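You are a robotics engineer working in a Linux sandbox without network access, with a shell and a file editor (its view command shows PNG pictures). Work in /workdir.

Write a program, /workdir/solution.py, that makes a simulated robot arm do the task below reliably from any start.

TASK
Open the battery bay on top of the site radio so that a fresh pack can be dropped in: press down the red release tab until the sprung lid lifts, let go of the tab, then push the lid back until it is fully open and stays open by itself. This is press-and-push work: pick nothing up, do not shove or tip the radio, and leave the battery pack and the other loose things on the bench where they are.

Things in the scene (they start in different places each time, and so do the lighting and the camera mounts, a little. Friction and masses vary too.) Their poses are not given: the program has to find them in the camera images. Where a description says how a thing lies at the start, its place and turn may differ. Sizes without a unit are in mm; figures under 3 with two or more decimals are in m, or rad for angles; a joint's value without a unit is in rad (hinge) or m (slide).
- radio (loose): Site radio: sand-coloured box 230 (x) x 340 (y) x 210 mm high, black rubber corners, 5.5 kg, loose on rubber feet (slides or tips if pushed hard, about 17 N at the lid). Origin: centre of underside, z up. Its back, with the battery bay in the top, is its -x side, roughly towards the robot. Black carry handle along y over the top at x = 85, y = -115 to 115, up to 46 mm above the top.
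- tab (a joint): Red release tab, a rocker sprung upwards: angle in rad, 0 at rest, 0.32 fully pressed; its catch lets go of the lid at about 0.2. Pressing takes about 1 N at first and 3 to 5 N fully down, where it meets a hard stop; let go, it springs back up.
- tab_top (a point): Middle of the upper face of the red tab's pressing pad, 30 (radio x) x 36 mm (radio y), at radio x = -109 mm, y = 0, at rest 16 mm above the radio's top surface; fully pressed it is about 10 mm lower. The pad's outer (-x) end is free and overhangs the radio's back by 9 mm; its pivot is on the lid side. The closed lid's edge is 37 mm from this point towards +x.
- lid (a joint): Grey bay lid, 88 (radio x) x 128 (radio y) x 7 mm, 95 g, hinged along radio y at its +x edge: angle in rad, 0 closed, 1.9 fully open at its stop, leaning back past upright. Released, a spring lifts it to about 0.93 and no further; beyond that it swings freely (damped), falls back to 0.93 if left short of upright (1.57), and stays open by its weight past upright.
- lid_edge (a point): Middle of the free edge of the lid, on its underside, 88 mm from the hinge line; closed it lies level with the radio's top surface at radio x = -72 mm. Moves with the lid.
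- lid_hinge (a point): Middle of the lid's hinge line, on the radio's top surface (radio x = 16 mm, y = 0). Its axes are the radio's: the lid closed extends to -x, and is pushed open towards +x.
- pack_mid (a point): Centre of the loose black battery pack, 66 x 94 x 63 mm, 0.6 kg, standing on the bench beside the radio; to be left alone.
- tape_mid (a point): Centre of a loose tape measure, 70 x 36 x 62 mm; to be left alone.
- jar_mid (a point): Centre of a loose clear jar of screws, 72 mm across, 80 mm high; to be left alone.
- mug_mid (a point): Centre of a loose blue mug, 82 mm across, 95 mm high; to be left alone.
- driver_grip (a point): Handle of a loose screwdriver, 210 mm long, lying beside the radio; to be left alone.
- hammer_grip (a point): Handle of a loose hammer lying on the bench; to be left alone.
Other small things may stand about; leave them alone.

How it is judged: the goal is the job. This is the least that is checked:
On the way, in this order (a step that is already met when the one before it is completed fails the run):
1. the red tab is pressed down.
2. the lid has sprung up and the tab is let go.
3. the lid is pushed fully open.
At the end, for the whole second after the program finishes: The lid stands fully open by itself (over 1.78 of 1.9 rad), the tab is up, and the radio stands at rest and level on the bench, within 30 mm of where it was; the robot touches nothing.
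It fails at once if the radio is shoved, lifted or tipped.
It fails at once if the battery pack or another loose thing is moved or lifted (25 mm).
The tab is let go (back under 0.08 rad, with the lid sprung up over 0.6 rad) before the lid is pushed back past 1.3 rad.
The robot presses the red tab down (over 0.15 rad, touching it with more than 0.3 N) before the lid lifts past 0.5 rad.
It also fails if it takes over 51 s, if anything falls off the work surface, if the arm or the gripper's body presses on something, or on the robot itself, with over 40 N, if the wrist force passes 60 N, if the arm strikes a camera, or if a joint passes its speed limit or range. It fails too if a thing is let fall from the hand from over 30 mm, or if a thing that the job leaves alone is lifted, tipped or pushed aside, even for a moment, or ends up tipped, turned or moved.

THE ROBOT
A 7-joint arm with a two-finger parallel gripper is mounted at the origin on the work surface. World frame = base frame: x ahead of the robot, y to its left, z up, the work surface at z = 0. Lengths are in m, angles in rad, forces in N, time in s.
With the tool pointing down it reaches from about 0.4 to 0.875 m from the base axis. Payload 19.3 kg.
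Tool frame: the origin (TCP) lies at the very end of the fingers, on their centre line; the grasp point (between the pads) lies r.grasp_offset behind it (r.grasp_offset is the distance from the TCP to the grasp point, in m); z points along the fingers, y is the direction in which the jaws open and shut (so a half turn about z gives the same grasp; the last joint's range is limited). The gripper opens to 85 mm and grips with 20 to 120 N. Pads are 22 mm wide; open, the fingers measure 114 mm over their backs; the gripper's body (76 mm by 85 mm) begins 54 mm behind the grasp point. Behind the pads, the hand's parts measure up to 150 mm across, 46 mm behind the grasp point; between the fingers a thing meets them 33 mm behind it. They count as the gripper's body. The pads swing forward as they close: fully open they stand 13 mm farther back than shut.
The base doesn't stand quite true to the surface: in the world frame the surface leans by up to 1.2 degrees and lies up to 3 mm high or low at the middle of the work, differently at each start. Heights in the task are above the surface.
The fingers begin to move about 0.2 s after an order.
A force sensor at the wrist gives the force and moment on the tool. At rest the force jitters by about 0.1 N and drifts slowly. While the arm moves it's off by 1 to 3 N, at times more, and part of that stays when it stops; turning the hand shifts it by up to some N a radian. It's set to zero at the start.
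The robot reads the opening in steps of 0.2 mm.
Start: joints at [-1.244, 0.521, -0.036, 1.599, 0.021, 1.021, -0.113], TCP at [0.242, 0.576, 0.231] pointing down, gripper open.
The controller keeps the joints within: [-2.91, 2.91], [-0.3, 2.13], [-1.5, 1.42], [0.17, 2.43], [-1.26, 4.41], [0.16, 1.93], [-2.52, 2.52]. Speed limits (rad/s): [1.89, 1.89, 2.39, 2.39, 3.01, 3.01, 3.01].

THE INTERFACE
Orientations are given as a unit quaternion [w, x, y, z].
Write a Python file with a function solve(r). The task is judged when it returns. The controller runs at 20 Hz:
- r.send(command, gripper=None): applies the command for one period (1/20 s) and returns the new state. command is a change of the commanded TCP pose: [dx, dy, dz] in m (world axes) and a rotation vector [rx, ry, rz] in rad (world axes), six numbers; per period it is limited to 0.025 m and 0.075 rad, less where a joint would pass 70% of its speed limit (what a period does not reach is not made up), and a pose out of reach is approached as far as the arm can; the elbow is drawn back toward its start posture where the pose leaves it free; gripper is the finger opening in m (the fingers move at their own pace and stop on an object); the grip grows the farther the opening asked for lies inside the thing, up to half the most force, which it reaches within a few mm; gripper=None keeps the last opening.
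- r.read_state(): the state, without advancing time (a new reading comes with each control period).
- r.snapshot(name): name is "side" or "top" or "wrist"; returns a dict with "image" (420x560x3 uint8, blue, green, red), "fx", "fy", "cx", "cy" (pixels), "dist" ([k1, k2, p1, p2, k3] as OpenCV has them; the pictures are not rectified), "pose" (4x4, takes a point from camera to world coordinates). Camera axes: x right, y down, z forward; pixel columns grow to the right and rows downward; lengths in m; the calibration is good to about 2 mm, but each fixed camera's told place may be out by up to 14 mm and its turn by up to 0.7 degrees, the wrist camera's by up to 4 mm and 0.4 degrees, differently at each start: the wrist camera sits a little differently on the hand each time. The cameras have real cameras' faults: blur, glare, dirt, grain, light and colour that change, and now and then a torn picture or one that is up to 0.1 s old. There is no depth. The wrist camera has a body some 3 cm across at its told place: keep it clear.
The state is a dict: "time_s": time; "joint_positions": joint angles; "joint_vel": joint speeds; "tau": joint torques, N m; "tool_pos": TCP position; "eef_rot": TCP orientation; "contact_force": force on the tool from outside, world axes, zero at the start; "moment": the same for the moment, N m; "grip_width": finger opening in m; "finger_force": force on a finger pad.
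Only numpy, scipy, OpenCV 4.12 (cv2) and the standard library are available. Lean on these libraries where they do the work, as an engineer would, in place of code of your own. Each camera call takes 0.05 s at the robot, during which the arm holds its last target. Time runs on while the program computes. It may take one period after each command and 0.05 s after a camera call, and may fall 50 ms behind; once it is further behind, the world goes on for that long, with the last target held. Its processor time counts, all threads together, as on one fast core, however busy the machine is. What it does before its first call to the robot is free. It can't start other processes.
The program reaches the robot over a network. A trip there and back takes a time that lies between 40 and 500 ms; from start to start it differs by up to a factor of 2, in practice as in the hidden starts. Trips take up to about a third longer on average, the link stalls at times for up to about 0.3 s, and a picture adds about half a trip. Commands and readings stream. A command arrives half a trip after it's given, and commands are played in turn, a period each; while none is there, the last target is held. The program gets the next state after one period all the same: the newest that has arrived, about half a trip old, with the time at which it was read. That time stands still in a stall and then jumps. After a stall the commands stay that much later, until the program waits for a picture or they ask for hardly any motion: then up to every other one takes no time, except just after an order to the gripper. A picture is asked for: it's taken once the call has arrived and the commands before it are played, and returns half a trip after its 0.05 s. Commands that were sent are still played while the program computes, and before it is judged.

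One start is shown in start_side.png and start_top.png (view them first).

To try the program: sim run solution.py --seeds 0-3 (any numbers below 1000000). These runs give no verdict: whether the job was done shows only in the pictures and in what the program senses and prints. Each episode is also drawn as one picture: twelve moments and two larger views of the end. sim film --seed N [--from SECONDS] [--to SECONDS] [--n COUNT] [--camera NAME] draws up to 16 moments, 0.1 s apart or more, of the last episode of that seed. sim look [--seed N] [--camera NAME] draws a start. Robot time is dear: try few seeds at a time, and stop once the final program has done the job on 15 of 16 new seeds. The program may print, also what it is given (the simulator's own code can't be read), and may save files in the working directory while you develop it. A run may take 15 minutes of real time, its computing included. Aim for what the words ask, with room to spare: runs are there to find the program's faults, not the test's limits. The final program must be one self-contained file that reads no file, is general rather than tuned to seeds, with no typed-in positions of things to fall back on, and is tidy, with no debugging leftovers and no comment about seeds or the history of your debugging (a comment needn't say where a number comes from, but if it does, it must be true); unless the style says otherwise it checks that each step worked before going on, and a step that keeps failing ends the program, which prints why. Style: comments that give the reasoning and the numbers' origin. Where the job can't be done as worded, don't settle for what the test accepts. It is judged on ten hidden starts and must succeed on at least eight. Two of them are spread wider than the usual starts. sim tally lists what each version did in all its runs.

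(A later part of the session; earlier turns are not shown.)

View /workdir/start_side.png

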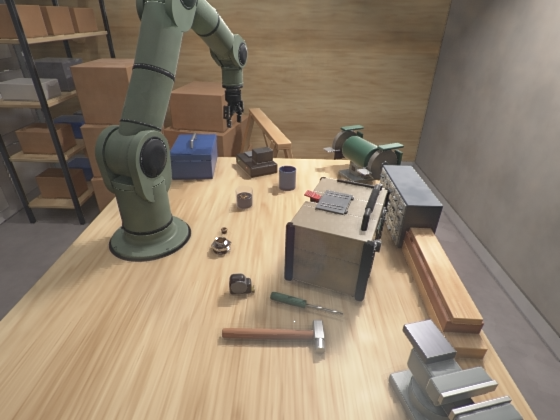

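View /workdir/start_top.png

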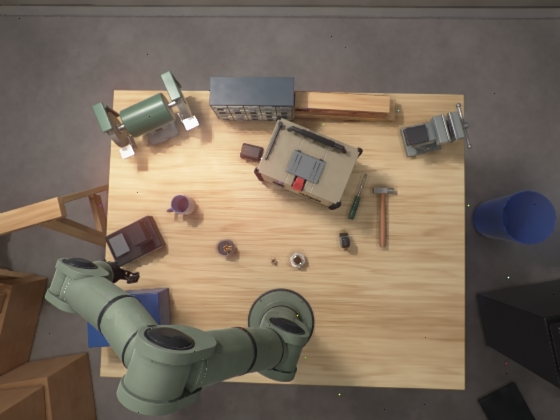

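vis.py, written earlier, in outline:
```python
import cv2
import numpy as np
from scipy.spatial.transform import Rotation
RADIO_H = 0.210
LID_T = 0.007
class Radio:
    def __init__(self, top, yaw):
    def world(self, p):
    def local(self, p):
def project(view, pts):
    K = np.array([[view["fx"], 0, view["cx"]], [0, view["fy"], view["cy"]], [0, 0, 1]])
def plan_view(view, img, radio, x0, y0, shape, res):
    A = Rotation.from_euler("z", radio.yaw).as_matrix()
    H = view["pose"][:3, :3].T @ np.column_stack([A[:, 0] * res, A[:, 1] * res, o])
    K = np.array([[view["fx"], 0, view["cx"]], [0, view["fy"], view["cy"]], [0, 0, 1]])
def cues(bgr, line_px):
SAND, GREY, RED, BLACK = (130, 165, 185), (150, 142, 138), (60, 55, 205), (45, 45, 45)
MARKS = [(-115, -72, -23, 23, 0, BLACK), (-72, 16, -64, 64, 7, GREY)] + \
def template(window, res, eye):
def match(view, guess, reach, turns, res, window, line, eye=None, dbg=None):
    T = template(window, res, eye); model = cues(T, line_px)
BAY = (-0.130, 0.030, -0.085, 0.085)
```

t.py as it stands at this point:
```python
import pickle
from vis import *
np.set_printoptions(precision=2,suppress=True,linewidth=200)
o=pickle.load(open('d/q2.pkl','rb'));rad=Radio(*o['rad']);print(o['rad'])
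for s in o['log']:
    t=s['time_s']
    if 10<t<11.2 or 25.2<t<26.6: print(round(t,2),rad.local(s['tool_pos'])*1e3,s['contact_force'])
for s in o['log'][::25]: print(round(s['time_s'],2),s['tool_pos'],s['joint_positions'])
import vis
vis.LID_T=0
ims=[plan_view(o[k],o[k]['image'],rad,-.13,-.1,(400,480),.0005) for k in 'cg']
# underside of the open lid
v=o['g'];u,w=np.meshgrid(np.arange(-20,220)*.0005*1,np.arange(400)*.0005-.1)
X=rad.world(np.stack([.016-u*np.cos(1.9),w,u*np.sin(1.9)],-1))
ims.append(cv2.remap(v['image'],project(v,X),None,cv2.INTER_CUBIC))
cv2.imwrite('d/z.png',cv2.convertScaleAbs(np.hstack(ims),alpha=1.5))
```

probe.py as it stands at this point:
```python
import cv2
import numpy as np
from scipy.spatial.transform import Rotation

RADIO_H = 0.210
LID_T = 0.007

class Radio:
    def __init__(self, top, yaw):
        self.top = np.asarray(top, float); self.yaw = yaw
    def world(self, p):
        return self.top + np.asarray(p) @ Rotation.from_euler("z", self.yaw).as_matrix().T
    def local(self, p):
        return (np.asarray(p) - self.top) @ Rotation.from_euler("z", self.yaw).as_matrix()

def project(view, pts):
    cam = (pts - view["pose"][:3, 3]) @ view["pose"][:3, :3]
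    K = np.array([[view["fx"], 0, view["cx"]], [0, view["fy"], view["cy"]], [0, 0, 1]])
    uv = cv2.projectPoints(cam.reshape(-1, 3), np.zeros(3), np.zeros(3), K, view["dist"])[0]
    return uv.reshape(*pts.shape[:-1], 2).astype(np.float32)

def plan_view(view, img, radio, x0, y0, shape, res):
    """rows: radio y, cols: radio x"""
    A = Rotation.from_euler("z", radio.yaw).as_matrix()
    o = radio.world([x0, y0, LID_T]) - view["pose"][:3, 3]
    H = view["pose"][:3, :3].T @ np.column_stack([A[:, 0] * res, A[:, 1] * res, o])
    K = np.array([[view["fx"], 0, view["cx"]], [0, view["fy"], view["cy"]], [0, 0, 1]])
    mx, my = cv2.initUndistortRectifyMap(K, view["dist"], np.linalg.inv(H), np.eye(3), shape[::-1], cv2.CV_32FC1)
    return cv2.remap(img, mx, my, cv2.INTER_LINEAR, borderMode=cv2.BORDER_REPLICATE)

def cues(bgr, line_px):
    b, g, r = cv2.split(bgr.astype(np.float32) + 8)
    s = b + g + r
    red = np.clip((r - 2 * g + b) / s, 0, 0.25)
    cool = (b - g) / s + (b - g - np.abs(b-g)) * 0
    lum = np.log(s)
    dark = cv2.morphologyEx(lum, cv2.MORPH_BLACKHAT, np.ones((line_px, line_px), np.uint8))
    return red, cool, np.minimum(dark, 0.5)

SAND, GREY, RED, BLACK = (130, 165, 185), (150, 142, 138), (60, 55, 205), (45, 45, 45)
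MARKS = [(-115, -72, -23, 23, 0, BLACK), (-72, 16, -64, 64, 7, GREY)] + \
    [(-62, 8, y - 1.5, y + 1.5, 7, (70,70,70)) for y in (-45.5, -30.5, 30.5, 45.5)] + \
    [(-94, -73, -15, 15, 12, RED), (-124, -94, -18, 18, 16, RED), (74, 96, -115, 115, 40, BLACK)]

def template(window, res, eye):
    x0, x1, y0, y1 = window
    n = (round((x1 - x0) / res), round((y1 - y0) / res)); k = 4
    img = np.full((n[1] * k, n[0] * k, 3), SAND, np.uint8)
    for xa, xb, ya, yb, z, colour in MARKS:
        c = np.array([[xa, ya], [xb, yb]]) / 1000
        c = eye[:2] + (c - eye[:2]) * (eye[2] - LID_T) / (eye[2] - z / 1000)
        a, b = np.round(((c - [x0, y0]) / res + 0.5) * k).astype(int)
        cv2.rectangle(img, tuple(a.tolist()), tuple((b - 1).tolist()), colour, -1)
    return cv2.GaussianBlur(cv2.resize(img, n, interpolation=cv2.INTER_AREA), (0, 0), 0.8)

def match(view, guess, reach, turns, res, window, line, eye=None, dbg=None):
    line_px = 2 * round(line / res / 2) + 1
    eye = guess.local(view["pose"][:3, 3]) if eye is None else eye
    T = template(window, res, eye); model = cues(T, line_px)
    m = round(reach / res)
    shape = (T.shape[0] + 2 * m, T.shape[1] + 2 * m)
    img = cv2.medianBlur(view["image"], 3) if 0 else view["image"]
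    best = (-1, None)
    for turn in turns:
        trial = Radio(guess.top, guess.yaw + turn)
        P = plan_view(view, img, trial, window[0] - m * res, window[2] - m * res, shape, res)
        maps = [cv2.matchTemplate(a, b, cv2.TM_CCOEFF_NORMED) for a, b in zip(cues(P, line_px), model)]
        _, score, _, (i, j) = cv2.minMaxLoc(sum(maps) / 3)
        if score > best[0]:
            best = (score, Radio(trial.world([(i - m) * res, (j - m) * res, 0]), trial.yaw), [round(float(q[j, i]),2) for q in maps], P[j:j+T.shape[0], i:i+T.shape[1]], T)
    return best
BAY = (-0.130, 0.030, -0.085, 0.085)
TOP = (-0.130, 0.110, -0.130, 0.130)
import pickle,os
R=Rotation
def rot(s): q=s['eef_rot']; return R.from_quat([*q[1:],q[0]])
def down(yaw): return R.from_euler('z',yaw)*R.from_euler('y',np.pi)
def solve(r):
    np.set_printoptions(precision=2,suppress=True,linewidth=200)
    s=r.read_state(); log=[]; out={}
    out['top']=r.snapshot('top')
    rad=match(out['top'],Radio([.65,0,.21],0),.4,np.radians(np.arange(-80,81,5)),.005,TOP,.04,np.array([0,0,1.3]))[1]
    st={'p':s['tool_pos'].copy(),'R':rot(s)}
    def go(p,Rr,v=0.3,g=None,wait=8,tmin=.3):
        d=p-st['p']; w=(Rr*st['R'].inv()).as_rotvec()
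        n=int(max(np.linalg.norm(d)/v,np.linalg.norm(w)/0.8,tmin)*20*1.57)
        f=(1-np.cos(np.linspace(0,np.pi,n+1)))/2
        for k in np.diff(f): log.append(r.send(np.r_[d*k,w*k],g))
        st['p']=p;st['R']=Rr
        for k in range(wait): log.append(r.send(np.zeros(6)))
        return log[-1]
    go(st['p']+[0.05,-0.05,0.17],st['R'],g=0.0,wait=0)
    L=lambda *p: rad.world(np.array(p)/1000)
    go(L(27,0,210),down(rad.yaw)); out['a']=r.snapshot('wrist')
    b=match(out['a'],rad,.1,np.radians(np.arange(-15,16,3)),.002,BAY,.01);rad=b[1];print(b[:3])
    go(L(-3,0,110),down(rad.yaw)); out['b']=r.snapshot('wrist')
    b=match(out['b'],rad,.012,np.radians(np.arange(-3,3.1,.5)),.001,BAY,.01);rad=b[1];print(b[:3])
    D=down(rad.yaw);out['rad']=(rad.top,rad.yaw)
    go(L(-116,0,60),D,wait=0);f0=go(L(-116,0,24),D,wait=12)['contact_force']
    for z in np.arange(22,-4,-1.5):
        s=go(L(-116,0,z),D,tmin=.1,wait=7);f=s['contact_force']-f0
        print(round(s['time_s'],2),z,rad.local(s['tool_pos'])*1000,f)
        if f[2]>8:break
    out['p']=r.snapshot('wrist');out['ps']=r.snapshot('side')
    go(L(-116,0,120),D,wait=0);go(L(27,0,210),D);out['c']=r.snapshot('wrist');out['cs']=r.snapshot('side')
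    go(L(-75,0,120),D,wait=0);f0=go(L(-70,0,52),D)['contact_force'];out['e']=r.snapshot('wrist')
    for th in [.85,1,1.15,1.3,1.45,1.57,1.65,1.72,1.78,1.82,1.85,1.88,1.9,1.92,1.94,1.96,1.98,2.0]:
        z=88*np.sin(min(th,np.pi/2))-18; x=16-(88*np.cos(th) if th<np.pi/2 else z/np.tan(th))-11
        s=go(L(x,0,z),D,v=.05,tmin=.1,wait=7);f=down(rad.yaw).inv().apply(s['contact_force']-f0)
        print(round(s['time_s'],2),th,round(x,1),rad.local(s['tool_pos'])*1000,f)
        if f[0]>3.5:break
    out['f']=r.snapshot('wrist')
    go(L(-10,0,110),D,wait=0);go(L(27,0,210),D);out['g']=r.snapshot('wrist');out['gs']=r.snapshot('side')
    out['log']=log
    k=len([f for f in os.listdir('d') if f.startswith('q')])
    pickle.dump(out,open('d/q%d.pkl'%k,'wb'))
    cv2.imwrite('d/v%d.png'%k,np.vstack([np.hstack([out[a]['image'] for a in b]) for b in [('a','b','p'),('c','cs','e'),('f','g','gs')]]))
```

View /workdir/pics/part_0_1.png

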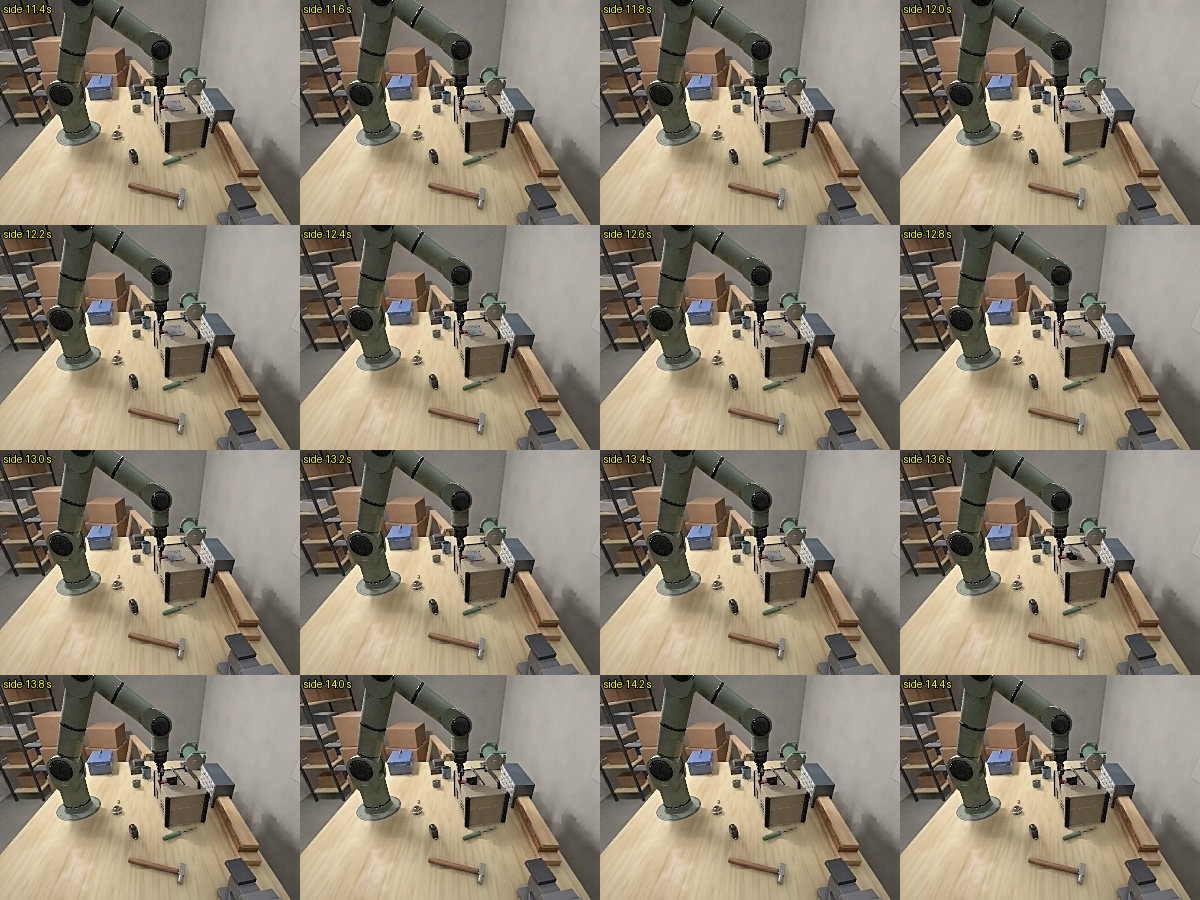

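```bash
cd /workdir; sim film --seed 1 --from 10.2 --to 13.7 --n 8 --camera wrist; cat > t.py <<'E'
import pickle
from vis import *
np.set_printoptions(precision=2,suppress=True,linewidth=200)
o=pickle.load(open('d/q2.pkl','rb'));rad=Radio(*o['rad'])
for s in o['log']:
    t=s['time_s']
    if 12.2<t<14.8: print(round(t,2),rad.local(s['tool_pos'])*1e3,s['contact_force'],s['moment'],s['grip_width'])
a=cv2.resize(o['p']['image'][200:340,180:330],None,fx=5,fy=5,interpolation=cv2.INTER_CUBIC)
b=cv2.resize(pickle.load(open('d/q0.pkl','rb'))['side']['image'][180:215,252:292],None,fx=20,fy=20,interpolation=cv2.INTER_CUBIC)
cv2.imwrite('d/z.png',np.hstack([cv2.convertScaleAbs(a,alpha=2),b]))
E
python3 t.py; ls pics
```

View /workdir/d/z.png

```text
picture: /workdir/pics/part_1_1.png
12.26 [-115.8     0.28   12.05] [-1.7   0.14  2.65] [-0.11  0.52 -0.  ] -0.0
12.31 [-115.79    0.28   12.06] [-1.83  0.01  2.7 ] [-0.12  0.56 -0.01] -0.0
12.36 [-115.76    0.27   11.87] [-2.82 -0.13  3.9 ] [-0.14  0.8  -0.  ] -0.0
12.38 [-115.77    0.26   11.63] [-2.8  -0.17  4.74] [-0.13  0.83 -0.01] -0.0
12.45 [-115.89    0.26   10.65] [-3.94 -0.23  4.98] [-0.18  1.03 -0.  ] -0.0
12.51 [-116.03    0.27   10.34] [-3.26 -0.04  4.25] [-0.15  0.82 -0.01] -0.0
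12.53 [-116.03    0.27   10.35] [-3.04 -0.08  4.11] [-0.15  0.78 -0.01] -0.0
12.61 [-115.94    0.27   10.46] [-3.06  0.09  4.05] [-0.14  0.81 -0.01] -0.0
12.65 [-115.9     0.27   10.5 ] [-2.67  0.14  3.83] [-0.13  0.73 -0.01] -0.0
12.71 [-115.84    0.27   10.53] [-3.03 -0.06  4.08] [-0.15  0.79 -0.01] -0.0
12.75 [-115.82    0.27   10.55] [-3.04 -0.05  3.8 ] [-0.16  0.77 -0.01] -0.0
12.8 [-115.81    0.27   10.56] [-2.9   0.06  3.75] [-0.15  0.77 -0.01] -0.0
12.86 [-115.78    0.27   10.37] [-3.67  0.01  4.68] [-0.17  0.98 -0.01] -0.0
12.91 [-115.81    0.25    9.74] [-4.21 -0.09  5.56] [-0.18  1.19 -0.01] -0.0
12.94 [-115.97    0.25    9.24] [-8.5  -0.59  9.21] [-0.34  2.09 -0.  ] -0.0
12.98 [-116.23    0.24    8.9 ] [-7.16 -0.75  8.04] [-0.22  1.66 -0.01] -0.0
13.06 [-116.2     0.24    8.98] [-6.3  -0.35  7.94] [-0.2   1.48 -0.01] -0.0
13.1 [-116.16    0.24    9.03] [-6.14 -0.24  7.61] [-0.19  1.46 -0.01] -0.0
13.15 [-116.15    0.24    9.06] [-6.16 -0.3   7.51] [-0.19  1.45 -0.  ] -0.0
13.2 [-116.14    0.24    9.07] [-6.12 -0.42  7.42] [-0.19  1.45 -0.  ] -0.0
13.26 [-116.14    0.24    9.08] [-6.08 -0.3   7.33] [-0.19  1.45 -0.  ] -0.0
13.31 [-116.14    0.24    9.08] [-6.01 -0.35  7.35] [-0.19  1.44 -0.  ] -0.0
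13.33 [-116.13    0.24    9.05] [-7.01 -0.39  9.29] [-0.22  1.71 -0.01] -0.0
13.41 [-116.47    0.19    8.28] [-15.54  -1.66  15.89] [-0.41  3.53  0.  ] -0.0
13.44 [-116.83    0.18    7.8 ] [-16.16  -1.52  14.95] [-0.36  3.52  0.  ] -0.0
13.51 [-117.17    0.18    7.42] [-13.32  -0.63  13.6 ] [-0.29  2.99 -0.01] -0.0
13.55 [-117.13    0.19    7.47] [-13.21  -0.67  13.78] [-0.31  3.02 -0.  ] -0.0
13.61 [-117.07    0.18    7.54] [-13.26  -0.82  13.77] [-0.3   3.05 -0.  ] -0.0
13.65 [-117.05    0.18    7.57] [-13.2   -0.7   13.71] [-0.3   3.04 -0.  ] -0.0
14.22 [-117.02    0.18    7.62] [-13.28  -0.67  13.62] [-0.3   3.03  0.  ] -0.0
14.28 [-117.02    0.18    7.62] [-13.25  -0.63  13.67] [-0.3   3.03  0.  ] -0.0
14.33 [-116.99    0.24    8.44] [0.67 0.84 1.17] [ 0.07 -0.19 -0.01] -0.0
14.38 [-116.62    0.41   12.54] [0.97 0.68 0.48] [ 0.02 -0.14 -0.01] -0.0
14.42 [-116.58    0.52   17.8 ] [-0.99  0.66 -9.44] [ 0.01  0.05 -0.01] -0.0
14.48 [-116.53    0.61   34.25] [-0.65  2.17 -1.79] [ 0.    0.   -0.01] 0.0
14.53 [-115.76    0.44   45.58] [ -3.03   0.78 -31.96] [-0.03  0.27 -0.01] 0.0
14.58 [-116.14    0.53   60.52] [-2.24  2.46 -2.24] [ 0.01  0.11 -0.02] 0.0
14.63 [-116.06    0.51   77.54] [-0.54  1.78  2.01] [ 0.01  0.07 -0.01] 0.0
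14.67 [-115.84    0.46   88.47] [1.61 0.49 1.  ] [-0.01 -0.01 -0.01] 0.0
14.7 [-115.54    0.39   98.45] [1.33 0.32 0.31] [ 0.    0.01 -0.  ] 0.0
14.75 [-115.17    0.31  111.04] [1.21 0.45 0.1 ] [-0.01  0.01 -0.01] 0.0
film_2_0.png
film_3_2.png
film_4_1.png
look_1.png
look_2.png
look_3.png
look_4.png
part_0_1.png
part_1_1.png
```

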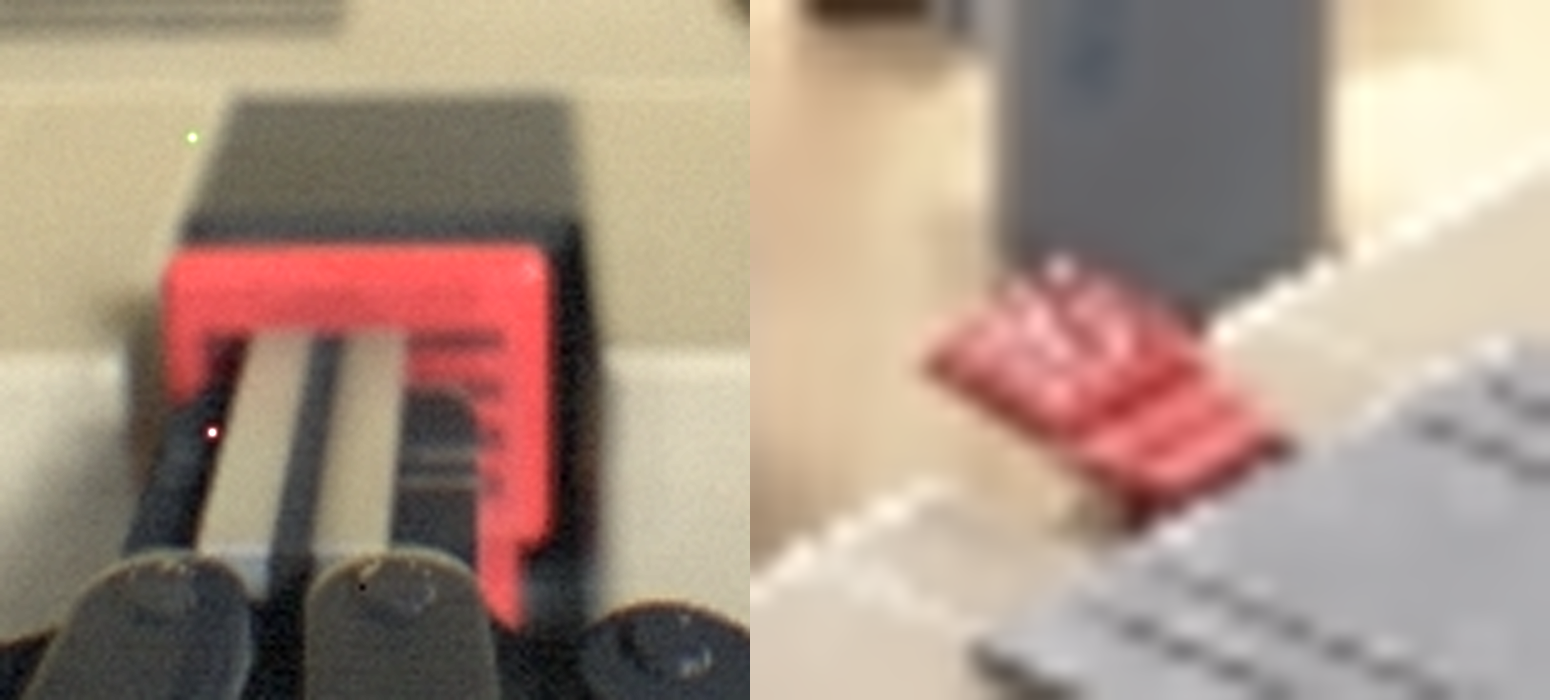

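View /workdir/pics/part_1_1.png

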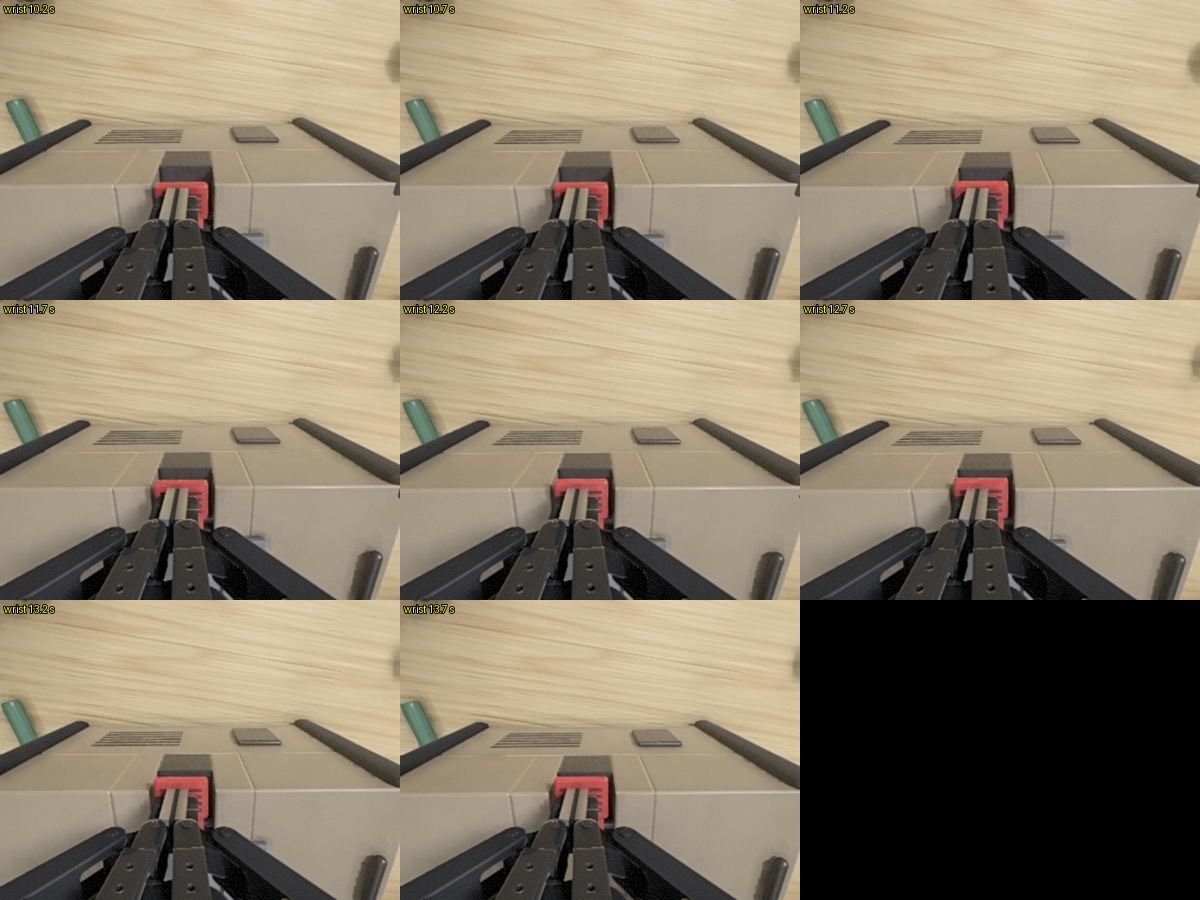

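```bash
cd /workdir; sim film --seed 1 --from 12.9 --to 13.7 --n 9 --camera wrist; sim film --seed 1 --from 10.2 --to 13.3 --n 4 --camera side;  sim film --seed 1 --from 14.2 --to 15.0 --n 9 --camera wrist; python3 -c "
import cv2
for i in (2,3,4): print(cv2.imread(f'pics/part_{i}_1.png').shape)
import numpy as np
a=cv2.imread('pics/part_2_1.png');b=cv2.imread('pics/part_4_1.png')
def t(a): return np.vstack([np.hstack([cv2.resize(a[300*i+160:300*i+270,400*j+130:400*j+290],None,fx=3,fy=3,interpolation=cv2.INTER_CUBIC) for j in range(3)]) for i in range(3)])
cv2.imwrite('d/z.png',t(a));cv2.imwrite('d/z2.png',t(b))"
```

View /workdir/d/z.png

View /workdir/pics/part_3_1.png

View /workdir/pics/part_4_1.png

```text
picture: /workdir/pics/part_2_1.png
picture: /workdir/pics/part_3_1.png
picture: /workdir/pics/part_4_1.png
(900, 1200, 3)
(900, 1200, 3)
(900, 1200, 3)
```

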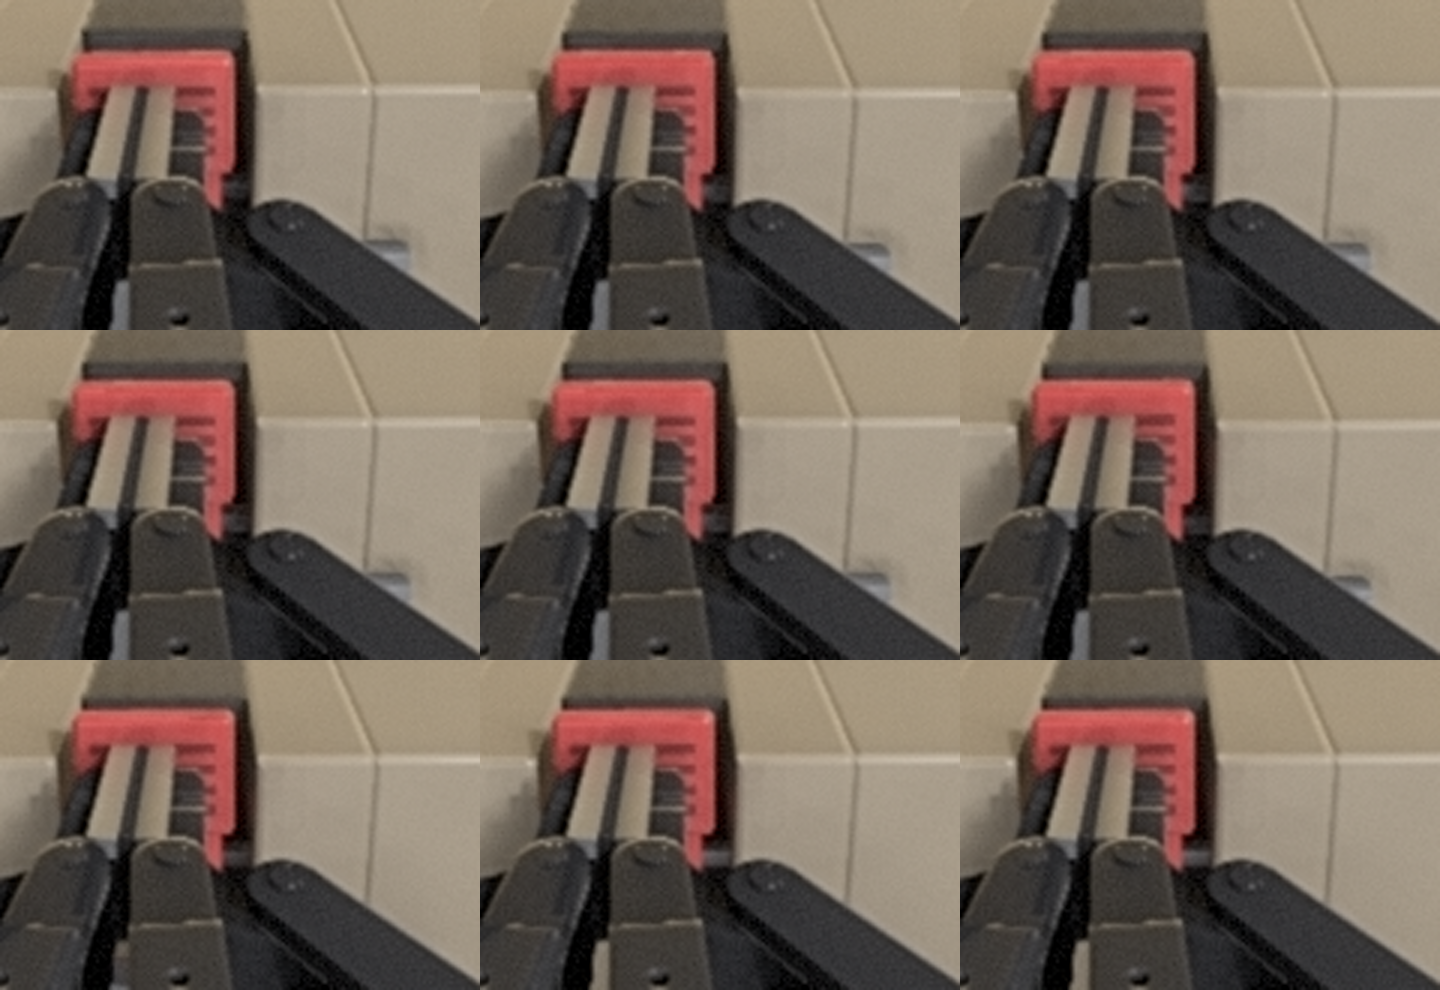

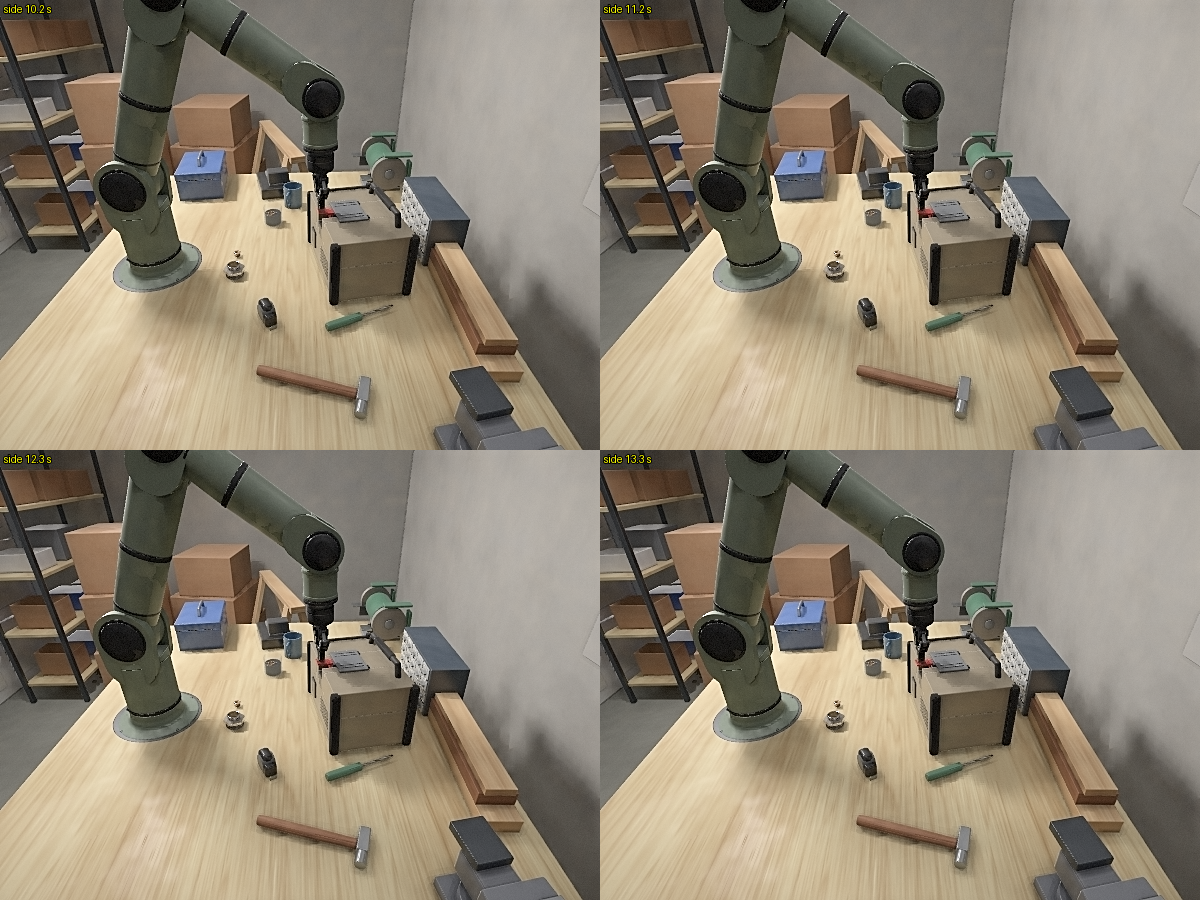

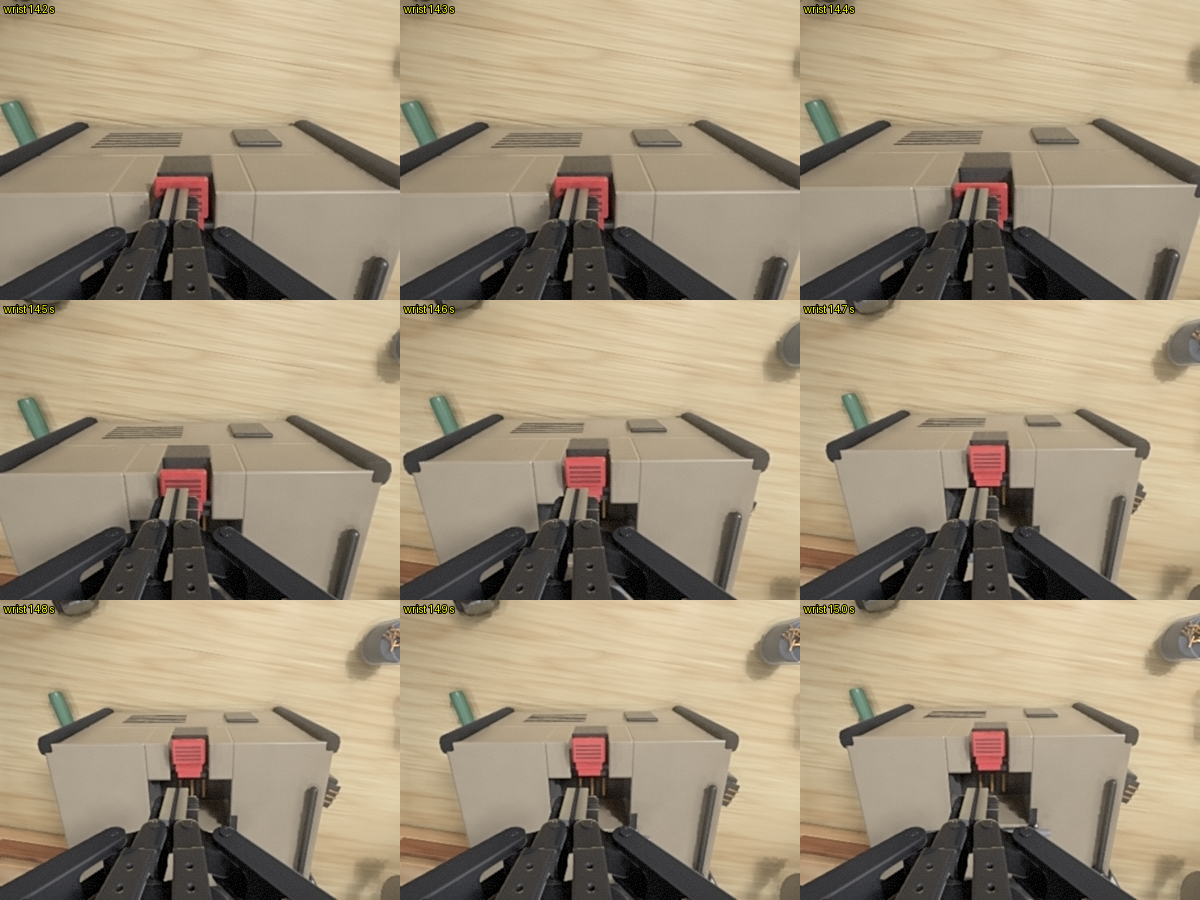

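```bash
cd /workdir; python3 - <<'E'
s=open('probe.py').read()
i=s.index("    go(L(-116,0,60)");j=s.index("    out['log']=log")
new='''    go(L(-114,0,60),D,wait=0);ims=[]
    for slope in (0.6,0.0,):
      f0=go(L(-114,0,20),D,wait=12)['contact_force'];print('slope',slope)
      for d in np.arange(0,14,1.):
        s=go(L(-114-slope*d,0,17-d),D,tmin=.1,wait=3);p=r.snapshot('wrist');s=r.send(np.zeros(6));f=Rotation.from_euler('z',-rad.yaw).apply(s['contact_force']-f0)
        print(round(s['time_s'],2),d,rad.local(s['tool_pos'])*1000,f)
        im=cv2.convertScaleAbs(p['image'][220:380,190:390],alpha=1.8);cv2.putText(im,f'{slope} {d}',(5,15),0,.5,(0,0,0));ims.append(im)
        if f[2]>8:break
    go(L(-116,0,60),D,v=.05)
    while len(ims)%7: ims.append(ims[0]*0)
    cv2.imwrite('d/z.png',np.vstack([np.hstack(ims[i:i+7]) for i in range(0,len(ims),7)]))
'''
open('probe2.py','w').write(s[:i]+new)
E
sim run probe2.py --seeds 1
```

View /workdir/d/z.png

```text
seed 1: ran (27.17 s)
  peaks (forces smoothed over 0.04 s; joint_speed as a share of its limit): {'wrist_N': 16.48, 'joint_speed': 0.42}
  printed:
    (0.8325870633125305, <program.Radio object at 0x7ff21cf83a70>, [0.96, 0.91, 0.63])
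    (0.8515569567680359, <program.Radio object at 0x7ff21cf8b650>, [0.96, 0.92, 0.68])
    slope 0.6
    8.72 0.0 [-113.82    0.26   17.57] [-0.09  0.16 -0.17]
    9.33 1.0 [-114.43    0.27   16.58] [0.06 0.12 0.32]
    9.93 2.0 [-115.09    0.28   15.55] [-1.09  0.22  1.49]
    10.54 3.0 [-115.61    0.29   14.57] [-1.51 -0.09  1.85]
    11.15 4.0 [-116.23    0.28   13.56] [-1.53  0.06  1.97]
    11.76 5.0 [-116.81    0.28   12.56] [-2.   -0.09  2.4 ]
    12.38 6.0 [-117.46    0.28   11.56] [-2.79 -0.2   2.92]
    12.96 7.0 [-118.05    0.28   10.56] [-2.99  0.09  3.26]
    13.6 8.0 [-118.67    0.28    9.56] [-3.77  0.11  3.9 ]
    14.22 9.0 [-119.26    0.26    8.65] [-4.68  0.22  5.45]
    14.84 10.0 [-119.96    0.25    7.64] [-5.45  0.25  6.12]
    15.43 11.0 [-120.65    0.25    6.62] [-6.18  0.    6.66]
    16.02 12.0 [-121.33    0.24    5.61] [-6.76  0.17  6.72]
    16.63 13.0 [-121.97    0.24    4.59] [-6.91  0.17  6.72]
    slope 0.0
    18.28 0.0 [-113.83    0.28   17.49] [ 0.   -0.12  0.37]
    18.88 1.0 [-113.88    0.27   16.56] [-0.68 -0.25  1.31]
    19.46 2.0 [-113.85    0.27   15.54] [-1.14 -0.32  2.03]
    20.08 3.0 [-113.84    0.27   14.53] [-1.9  -0.34  2.41]
    20.66 4.0 [-113.86    0.28   13.48] [-1.95 -0.32  2.54]
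    21.27 5.0 [-113.82    0.28   12.56] [-2.28 -0.23  3.  ]
    21.85 6.0 [-113.85    0.27   11.54] [-3.08 -0.11  3.85]
    22.48 7.0 [-113.86    0.27   10.52] [-3.72 -0.13  4.41]
    23.12 8.0 [-113.99    0.27    9.5 ] [-4.93 -0.02  5.67]
    23.71 9.0 [-114.49    0.22    8.66] [-10.09   0.51  11.58]
seed 1 drawn, picture: /workdir/pics/film_5_1.png
1 run
```

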